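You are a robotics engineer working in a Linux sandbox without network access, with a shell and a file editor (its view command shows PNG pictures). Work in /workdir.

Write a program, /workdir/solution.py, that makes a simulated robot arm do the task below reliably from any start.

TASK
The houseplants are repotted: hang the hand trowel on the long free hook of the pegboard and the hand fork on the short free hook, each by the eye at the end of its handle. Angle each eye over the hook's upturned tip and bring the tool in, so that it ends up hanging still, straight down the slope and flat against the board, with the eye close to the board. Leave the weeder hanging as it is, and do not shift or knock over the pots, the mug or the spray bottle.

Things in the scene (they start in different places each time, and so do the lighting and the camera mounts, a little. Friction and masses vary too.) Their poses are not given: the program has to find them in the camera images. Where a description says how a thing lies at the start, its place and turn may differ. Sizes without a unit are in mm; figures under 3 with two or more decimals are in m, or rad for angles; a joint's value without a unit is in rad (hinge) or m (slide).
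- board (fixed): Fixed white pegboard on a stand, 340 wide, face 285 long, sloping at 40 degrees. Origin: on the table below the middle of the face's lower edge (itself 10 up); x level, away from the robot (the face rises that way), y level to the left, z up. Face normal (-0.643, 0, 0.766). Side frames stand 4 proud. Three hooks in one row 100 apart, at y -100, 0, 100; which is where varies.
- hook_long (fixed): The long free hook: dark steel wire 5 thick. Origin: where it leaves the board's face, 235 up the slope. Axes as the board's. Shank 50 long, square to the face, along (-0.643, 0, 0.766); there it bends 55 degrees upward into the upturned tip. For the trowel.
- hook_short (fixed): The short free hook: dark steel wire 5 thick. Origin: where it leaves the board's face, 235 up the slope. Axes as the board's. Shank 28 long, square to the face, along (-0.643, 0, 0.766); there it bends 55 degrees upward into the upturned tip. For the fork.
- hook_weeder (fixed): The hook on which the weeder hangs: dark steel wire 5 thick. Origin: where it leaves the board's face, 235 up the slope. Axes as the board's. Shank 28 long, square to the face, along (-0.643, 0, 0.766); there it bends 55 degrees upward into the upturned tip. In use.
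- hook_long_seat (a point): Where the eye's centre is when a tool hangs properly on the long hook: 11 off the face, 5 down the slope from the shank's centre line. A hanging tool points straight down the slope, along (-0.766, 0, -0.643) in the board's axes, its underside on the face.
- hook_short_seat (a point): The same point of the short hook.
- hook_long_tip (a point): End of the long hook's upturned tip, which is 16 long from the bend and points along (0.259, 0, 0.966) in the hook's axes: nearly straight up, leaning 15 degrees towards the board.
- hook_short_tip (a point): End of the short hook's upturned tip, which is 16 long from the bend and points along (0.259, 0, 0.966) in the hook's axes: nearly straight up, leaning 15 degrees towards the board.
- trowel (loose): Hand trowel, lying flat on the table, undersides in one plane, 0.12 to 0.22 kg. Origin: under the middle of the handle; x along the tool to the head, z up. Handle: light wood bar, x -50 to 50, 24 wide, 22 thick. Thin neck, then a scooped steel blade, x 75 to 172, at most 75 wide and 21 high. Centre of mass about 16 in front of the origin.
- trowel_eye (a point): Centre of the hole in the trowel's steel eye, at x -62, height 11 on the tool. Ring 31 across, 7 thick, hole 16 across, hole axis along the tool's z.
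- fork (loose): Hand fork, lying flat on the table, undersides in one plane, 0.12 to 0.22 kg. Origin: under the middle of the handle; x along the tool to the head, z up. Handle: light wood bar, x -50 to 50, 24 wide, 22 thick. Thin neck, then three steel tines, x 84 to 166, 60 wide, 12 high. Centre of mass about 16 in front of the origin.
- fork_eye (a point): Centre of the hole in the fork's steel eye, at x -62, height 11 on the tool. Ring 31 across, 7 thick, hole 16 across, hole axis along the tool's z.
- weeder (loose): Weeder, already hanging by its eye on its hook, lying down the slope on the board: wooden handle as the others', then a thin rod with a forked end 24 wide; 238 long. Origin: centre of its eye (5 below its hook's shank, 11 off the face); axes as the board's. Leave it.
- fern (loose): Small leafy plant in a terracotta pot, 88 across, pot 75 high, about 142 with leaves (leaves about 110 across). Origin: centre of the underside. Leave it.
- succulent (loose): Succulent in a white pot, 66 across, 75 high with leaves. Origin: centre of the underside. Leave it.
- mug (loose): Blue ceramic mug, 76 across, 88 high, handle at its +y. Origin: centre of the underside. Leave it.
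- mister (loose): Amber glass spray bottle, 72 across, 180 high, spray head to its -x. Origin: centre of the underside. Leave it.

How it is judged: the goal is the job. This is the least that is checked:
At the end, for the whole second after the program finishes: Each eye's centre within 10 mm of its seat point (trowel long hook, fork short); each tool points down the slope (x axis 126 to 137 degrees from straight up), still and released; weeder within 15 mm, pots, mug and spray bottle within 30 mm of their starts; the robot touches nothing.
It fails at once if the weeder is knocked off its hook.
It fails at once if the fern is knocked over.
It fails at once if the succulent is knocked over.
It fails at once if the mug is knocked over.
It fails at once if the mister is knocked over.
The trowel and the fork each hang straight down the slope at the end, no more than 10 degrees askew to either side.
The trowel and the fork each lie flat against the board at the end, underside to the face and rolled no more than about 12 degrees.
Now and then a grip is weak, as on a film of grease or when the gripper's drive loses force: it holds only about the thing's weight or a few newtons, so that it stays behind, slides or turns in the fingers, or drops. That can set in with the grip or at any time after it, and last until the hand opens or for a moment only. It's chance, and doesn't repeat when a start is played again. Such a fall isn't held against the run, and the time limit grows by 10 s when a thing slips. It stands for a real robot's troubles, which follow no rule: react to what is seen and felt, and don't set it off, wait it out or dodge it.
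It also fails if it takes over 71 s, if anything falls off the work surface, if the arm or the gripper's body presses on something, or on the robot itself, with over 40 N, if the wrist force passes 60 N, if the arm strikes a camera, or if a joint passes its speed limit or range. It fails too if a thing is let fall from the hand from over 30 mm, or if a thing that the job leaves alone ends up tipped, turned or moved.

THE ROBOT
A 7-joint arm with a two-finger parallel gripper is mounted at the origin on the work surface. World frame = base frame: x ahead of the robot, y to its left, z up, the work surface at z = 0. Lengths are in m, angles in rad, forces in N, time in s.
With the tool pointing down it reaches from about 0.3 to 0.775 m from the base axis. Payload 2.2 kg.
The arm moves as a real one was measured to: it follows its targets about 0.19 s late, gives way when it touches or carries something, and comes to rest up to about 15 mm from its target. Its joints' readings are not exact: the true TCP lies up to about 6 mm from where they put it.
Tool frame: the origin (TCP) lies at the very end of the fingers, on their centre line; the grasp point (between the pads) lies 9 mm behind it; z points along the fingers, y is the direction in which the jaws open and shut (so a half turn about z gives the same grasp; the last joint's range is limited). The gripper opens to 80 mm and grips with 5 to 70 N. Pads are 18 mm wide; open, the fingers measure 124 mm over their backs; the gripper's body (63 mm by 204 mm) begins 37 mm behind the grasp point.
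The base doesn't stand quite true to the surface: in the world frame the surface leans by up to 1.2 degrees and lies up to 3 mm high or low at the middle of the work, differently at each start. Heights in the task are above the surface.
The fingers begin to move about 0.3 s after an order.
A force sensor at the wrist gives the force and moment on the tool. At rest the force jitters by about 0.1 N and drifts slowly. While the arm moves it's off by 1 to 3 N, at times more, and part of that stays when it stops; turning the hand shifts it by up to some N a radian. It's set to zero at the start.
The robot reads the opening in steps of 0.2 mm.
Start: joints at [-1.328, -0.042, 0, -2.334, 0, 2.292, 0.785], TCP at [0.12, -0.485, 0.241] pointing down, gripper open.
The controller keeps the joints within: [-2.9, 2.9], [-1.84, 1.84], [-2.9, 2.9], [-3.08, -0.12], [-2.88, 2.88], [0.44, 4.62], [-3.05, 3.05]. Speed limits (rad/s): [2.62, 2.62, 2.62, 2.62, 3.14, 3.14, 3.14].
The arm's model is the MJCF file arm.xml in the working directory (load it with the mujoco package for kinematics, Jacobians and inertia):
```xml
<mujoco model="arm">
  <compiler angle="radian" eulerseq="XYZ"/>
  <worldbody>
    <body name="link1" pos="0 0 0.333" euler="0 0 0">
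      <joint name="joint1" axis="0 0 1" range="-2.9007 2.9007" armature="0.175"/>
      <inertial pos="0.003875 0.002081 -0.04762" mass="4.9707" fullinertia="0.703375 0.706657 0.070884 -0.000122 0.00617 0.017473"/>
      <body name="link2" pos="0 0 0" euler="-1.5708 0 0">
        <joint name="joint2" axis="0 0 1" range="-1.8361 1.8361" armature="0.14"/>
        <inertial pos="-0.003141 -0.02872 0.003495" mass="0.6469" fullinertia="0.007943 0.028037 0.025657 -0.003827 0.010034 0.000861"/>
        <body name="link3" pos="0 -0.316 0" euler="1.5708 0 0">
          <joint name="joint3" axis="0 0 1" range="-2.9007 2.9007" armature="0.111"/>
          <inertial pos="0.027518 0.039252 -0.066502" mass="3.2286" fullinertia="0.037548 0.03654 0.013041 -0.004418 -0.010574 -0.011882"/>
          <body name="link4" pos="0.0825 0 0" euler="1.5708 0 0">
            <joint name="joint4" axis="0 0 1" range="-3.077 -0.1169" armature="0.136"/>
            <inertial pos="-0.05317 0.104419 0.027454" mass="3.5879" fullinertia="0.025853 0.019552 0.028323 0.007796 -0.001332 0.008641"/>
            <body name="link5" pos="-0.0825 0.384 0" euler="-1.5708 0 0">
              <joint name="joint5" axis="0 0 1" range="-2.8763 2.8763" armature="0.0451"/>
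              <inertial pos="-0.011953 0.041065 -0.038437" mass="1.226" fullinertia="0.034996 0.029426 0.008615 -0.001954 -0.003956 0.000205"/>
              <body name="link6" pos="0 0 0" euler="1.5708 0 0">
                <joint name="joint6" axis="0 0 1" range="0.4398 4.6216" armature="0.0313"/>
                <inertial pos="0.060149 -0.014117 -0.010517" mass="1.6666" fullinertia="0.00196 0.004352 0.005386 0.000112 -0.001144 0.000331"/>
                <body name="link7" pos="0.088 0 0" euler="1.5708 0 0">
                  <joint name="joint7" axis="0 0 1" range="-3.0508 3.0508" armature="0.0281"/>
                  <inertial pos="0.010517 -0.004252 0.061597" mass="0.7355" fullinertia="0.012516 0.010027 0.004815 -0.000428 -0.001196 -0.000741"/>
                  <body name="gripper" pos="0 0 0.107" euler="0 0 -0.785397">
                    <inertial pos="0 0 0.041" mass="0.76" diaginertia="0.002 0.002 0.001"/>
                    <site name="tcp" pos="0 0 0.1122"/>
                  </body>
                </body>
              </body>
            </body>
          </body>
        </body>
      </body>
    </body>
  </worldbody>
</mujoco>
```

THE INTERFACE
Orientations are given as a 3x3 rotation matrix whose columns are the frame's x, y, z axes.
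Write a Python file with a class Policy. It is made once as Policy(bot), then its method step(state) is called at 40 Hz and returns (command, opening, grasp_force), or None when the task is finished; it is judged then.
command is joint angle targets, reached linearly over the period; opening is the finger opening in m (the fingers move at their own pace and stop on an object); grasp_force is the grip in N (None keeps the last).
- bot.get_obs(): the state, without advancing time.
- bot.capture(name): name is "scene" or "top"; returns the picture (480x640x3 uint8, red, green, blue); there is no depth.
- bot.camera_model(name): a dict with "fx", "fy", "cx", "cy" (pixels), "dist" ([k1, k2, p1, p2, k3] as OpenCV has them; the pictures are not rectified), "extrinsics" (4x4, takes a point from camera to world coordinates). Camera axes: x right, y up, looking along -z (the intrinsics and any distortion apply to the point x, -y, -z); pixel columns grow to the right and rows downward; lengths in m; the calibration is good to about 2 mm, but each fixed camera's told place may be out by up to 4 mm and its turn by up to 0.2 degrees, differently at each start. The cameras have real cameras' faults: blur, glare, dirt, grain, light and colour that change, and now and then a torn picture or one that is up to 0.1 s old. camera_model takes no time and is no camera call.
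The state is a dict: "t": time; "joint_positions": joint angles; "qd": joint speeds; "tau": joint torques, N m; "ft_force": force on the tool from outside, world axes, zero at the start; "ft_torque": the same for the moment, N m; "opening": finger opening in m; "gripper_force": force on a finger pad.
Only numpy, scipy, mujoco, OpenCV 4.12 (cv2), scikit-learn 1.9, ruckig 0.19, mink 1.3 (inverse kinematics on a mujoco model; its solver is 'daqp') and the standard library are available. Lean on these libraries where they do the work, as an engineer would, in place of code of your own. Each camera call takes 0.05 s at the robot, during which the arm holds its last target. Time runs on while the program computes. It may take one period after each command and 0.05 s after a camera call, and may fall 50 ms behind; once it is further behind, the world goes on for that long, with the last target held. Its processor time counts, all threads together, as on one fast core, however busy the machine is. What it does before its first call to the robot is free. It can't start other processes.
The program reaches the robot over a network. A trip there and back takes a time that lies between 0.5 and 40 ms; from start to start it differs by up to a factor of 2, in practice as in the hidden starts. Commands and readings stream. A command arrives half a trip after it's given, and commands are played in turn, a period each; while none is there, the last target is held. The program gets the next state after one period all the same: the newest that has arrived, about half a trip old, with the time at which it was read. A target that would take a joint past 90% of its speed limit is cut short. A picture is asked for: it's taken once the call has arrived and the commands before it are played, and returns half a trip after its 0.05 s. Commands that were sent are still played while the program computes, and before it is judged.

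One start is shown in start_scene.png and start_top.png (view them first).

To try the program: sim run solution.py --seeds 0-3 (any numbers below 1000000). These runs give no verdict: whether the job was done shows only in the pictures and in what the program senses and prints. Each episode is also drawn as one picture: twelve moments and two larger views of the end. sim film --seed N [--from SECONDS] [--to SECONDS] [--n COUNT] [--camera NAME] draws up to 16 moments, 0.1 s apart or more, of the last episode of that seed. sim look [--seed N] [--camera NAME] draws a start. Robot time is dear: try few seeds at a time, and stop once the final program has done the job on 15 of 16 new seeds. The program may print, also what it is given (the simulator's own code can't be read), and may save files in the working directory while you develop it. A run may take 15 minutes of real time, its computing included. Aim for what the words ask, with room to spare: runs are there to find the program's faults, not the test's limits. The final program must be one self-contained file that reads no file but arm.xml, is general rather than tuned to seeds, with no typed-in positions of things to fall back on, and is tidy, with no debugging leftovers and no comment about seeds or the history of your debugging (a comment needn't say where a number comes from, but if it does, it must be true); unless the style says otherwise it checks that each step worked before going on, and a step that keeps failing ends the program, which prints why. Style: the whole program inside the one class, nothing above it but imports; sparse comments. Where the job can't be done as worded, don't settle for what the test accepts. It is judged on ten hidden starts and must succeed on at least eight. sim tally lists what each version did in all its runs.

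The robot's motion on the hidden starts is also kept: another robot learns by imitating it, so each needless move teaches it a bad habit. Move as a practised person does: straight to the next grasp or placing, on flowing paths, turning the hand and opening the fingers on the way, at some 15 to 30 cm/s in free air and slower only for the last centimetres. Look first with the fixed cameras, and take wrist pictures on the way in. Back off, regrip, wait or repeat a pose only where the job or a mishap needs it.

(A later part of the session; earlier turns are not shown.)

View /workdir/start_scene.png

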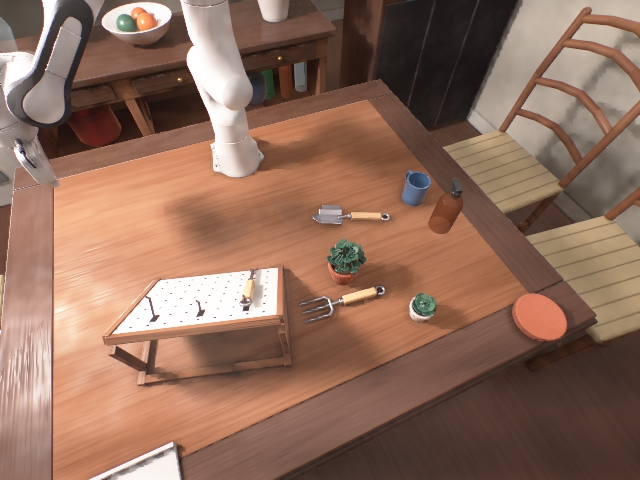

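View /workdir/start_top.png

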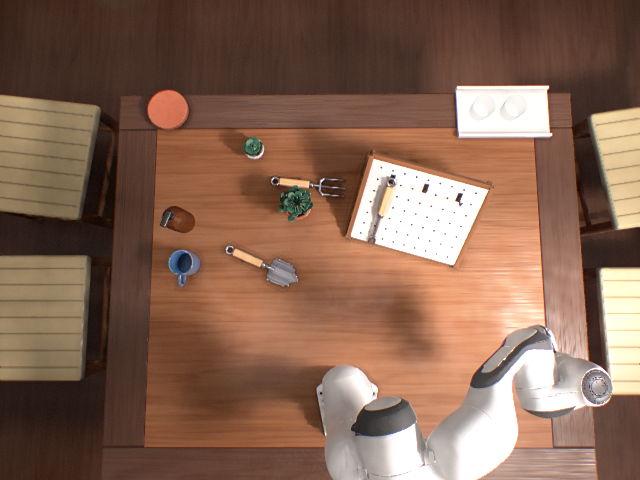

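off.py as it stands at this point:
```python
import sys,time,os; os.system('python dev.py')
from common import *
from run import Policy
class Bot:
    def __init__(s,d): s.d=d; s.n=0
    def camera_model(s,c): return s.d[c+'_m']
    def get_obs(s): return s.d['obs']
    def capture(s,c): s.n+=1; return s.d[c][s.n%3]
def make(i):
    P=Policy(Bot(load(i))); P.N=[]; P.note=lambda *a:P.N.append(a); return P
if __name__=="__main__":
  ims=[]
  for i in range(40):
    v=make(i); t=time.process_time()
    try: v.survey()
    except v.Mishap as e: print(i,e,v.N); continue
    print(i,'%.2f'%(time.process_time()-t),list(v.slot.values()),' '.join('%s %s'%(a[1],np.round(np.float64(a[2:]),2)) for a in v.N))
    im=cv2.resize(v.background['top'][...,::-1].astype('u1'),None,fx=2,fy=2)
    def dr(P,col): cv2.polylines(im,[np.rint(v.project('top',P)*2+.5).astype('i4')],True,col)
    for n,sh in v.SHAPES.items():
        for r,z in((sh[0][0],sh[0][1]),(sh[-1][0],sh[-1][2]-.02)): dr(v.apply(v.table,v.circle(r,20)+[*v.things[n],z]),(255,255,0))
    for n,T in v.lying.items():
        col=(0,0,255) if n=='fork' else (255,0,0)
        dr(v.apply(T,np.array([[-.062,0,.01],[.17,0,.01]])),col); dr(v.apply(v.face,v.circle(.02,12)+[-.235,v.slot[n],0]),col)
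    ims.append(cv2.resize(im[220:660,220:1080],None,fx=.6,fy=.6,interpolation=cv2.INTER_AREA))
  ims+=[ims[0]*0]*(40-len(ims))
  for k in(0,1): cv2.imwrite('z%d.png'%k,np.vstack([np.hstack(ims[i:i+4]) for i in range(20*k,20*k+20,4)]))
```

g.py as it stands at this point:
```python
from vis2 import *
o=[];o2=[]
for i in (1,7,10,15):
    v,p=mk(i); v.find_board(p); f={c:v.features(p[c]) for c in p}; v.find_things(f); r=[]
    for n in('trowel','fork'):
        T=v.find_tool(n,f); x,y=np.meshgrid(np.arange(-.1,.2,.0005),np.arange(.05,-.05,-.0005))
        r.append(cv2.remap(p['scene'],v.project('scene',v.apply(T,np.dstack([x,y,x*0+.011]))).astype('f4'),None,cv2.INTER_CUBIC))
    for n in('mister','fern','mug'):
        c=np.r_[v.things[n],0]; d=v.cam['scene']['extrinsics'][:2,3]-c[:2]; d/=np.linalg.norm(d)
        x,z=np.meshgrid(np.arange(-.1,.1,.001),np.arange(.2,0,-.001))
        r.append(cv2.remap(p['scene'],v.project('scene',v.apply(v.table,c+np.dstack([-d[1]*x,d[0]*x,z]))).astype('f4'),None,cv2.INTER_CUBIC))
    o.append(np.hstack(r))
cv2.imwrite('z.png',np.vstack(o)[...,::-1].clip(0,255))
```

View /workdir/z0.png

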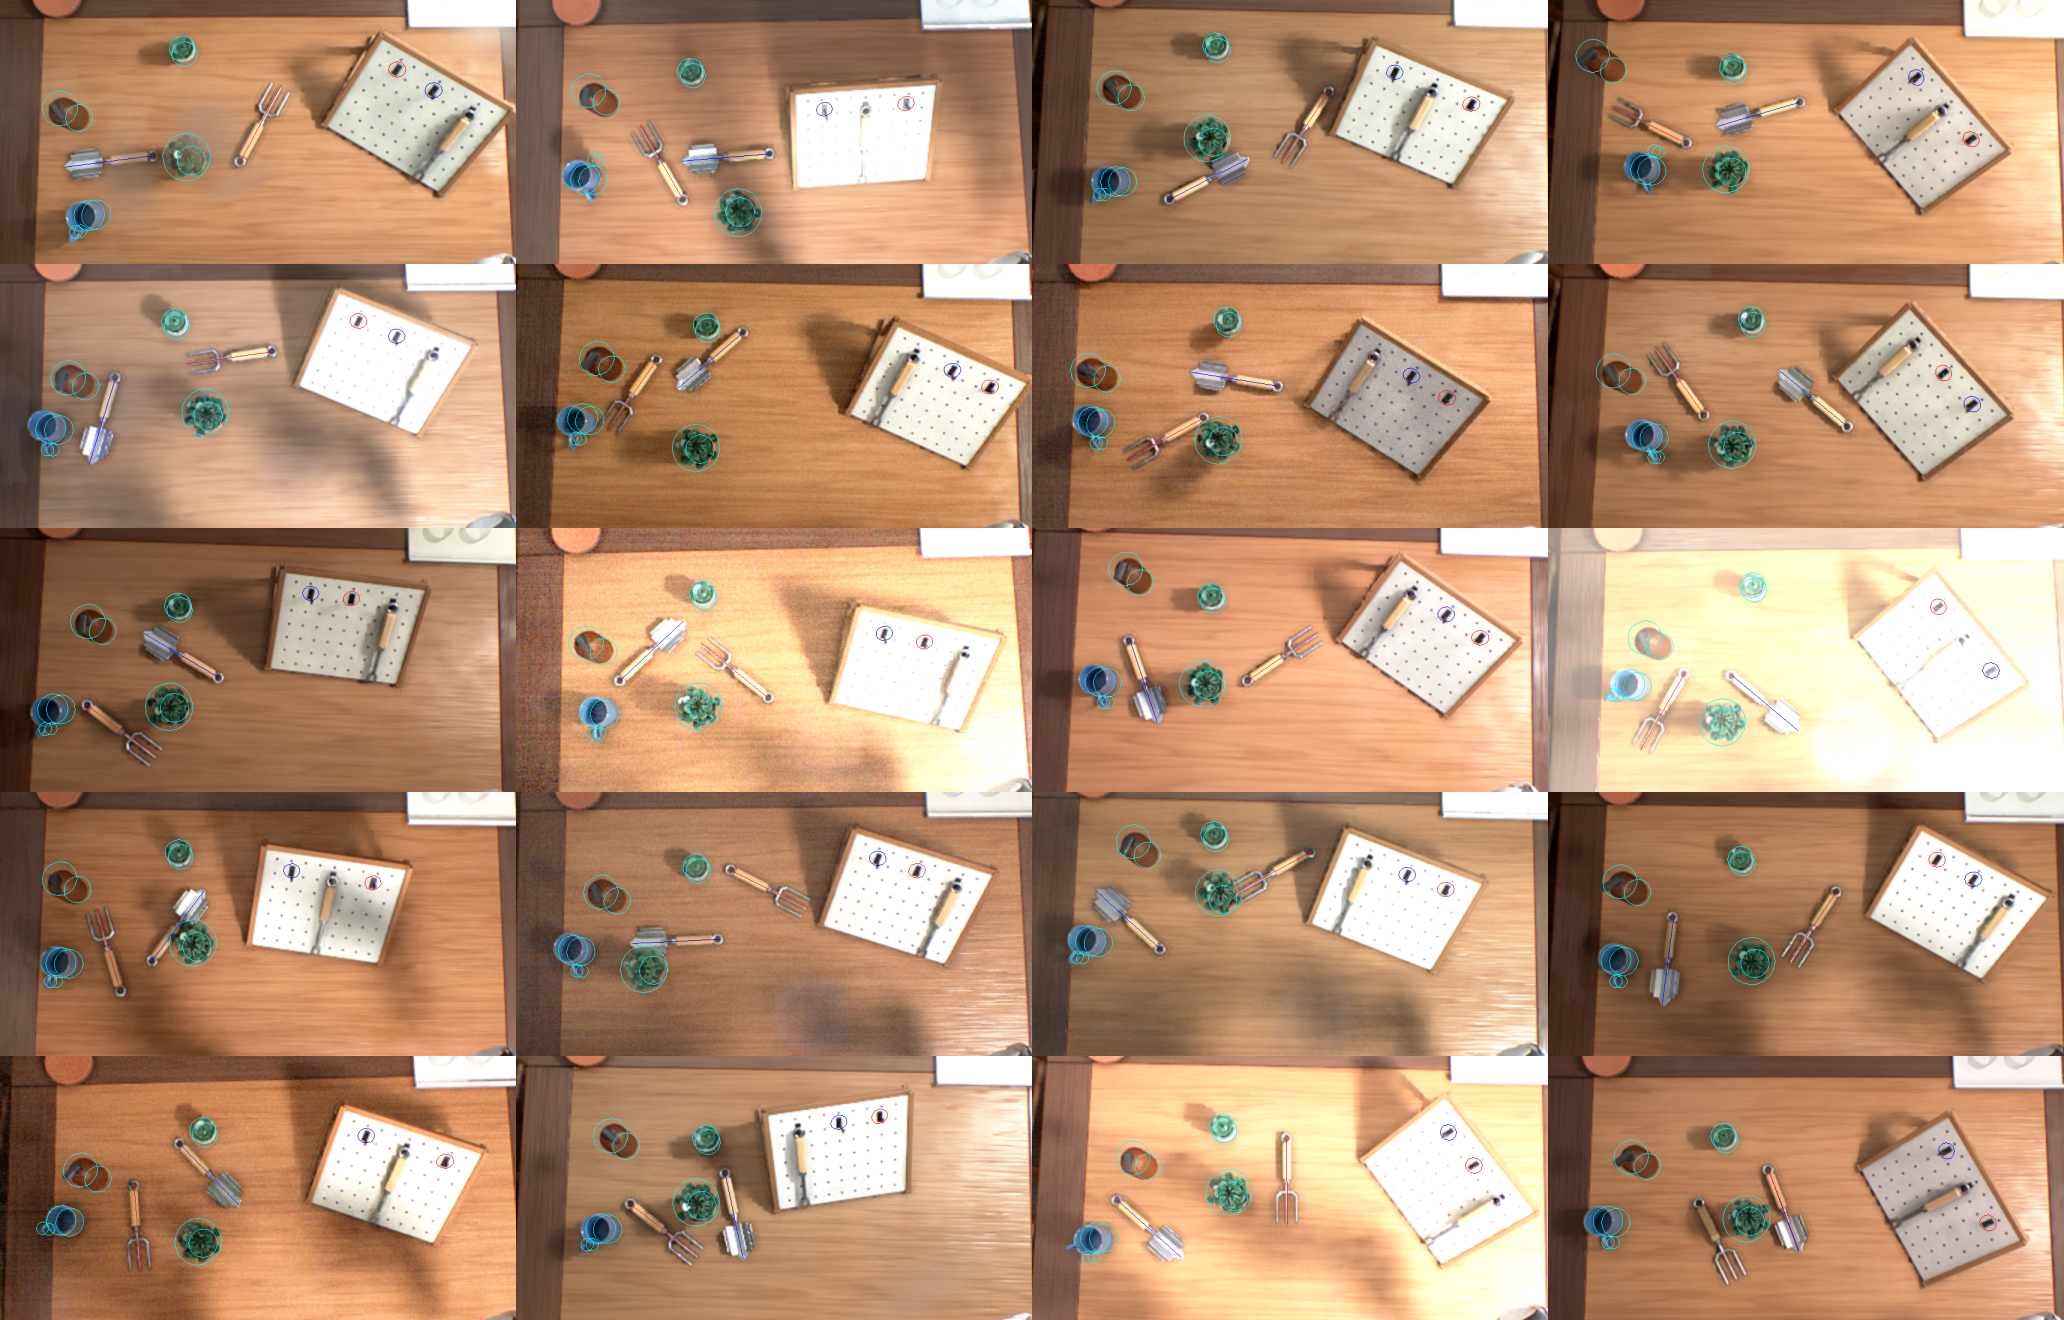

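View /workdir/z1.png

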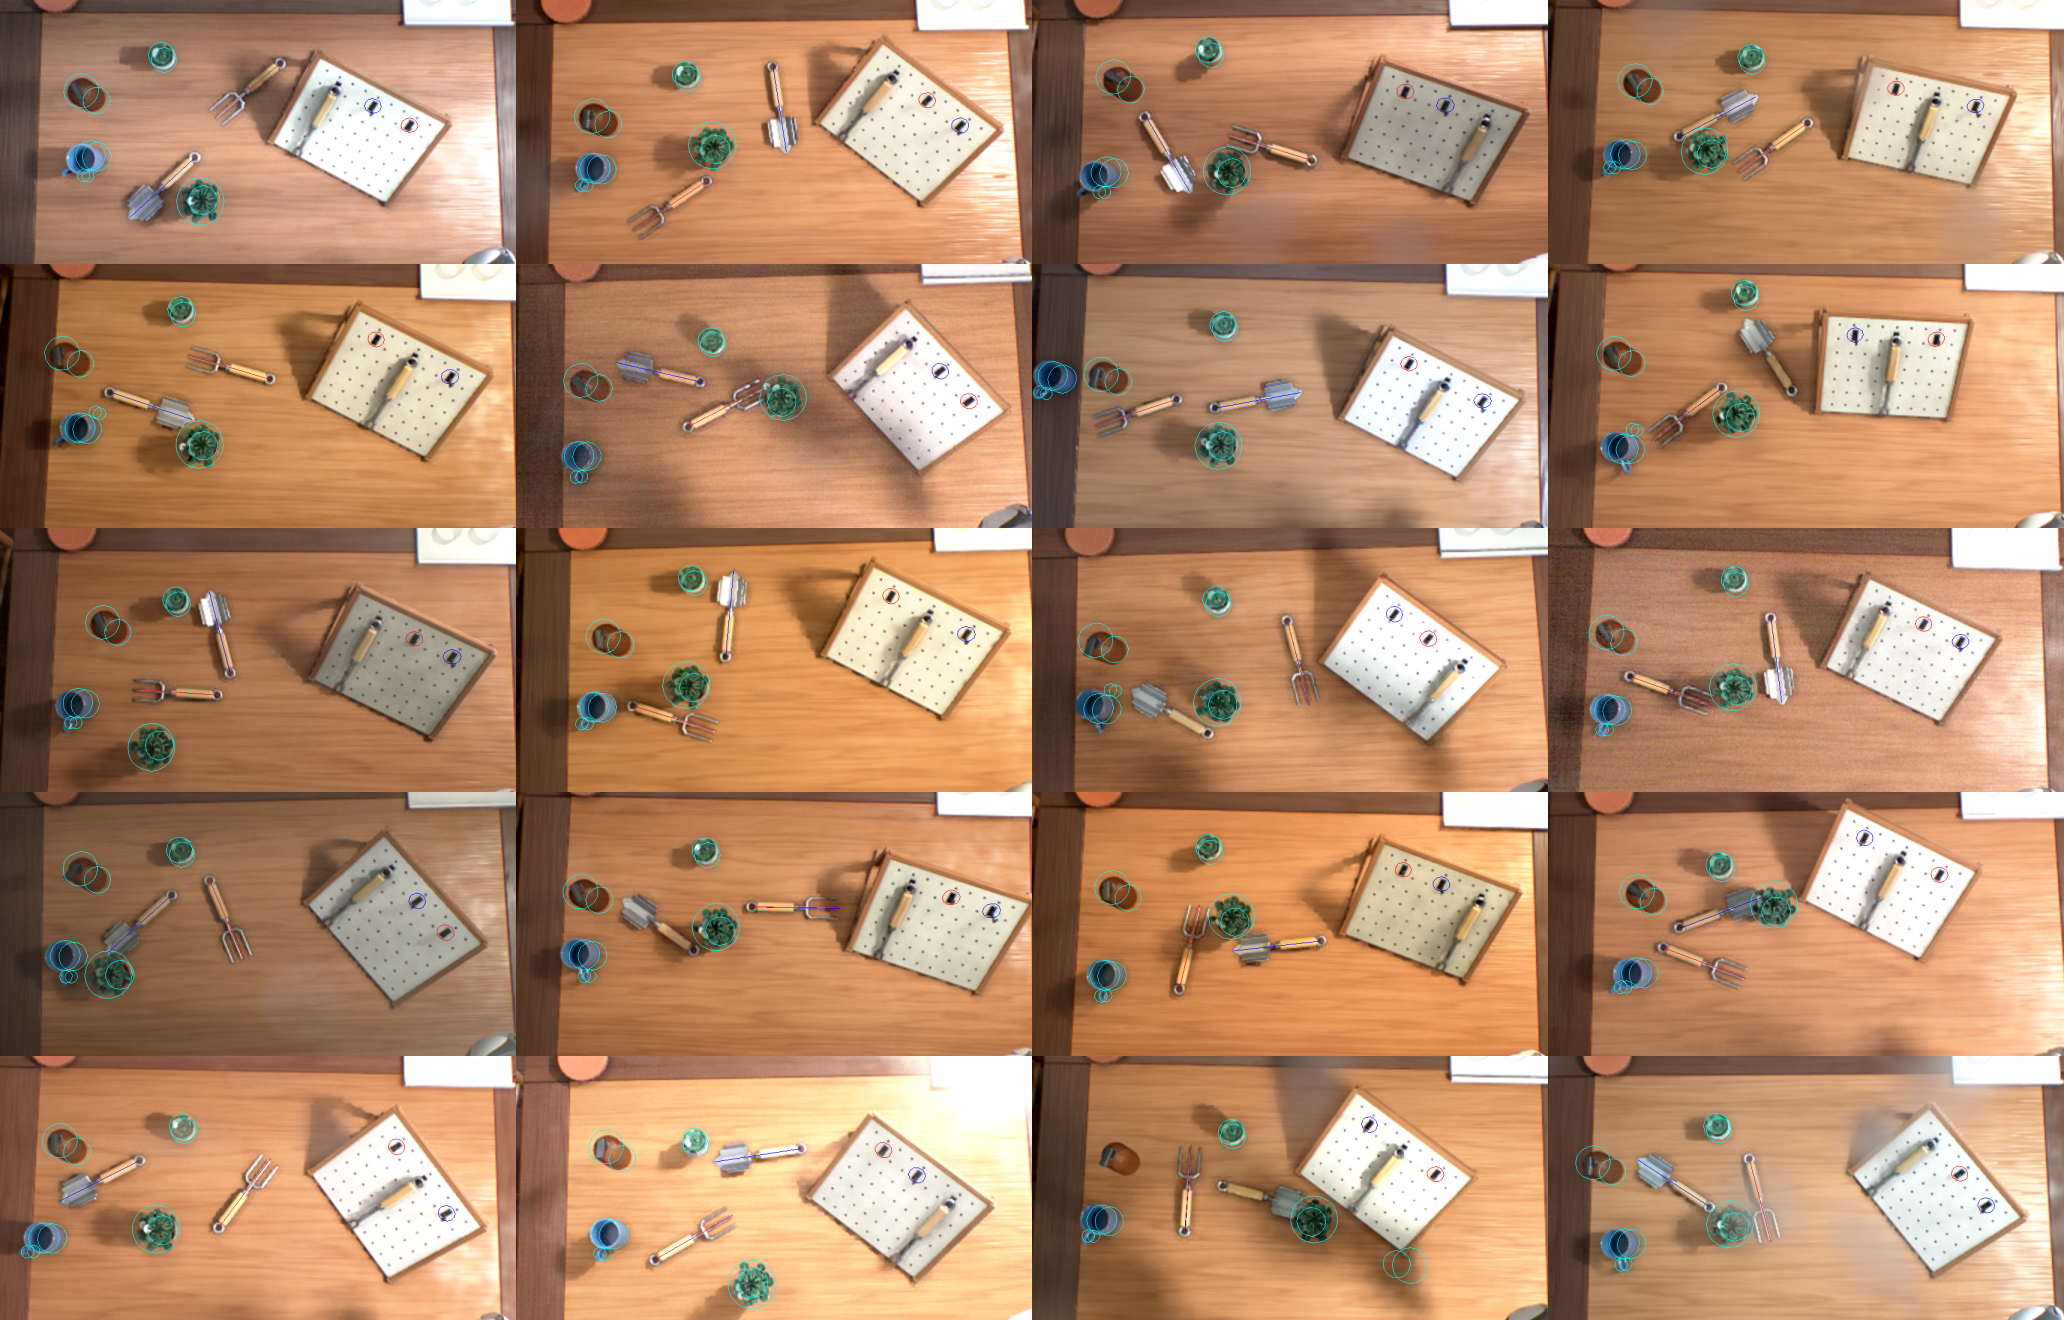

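```bash
cd /workdir; cat > g.py <<'E'
from off import *
o=[]
for i in (38,30,22,21,16,11):
    v=make(i); v.survey(); r=[]
    for c in v.CAMS:
        cu=v.table_cues(v.background[c]); r.append(v.plan_view(c,v.background[c],.06)[:,110:,::-1])
        r+=[np.dstack([v.plan_view(c,cu[k],.06)[:,110:]*255]*3) for k in('leaf','blue','amber')]
    o.append(np.hstack(r))
cv2.imwrite('z.png',np.vstack(o).clip(0,255).astype('u1'))
E
python g.py
```

View /workdir/z.png

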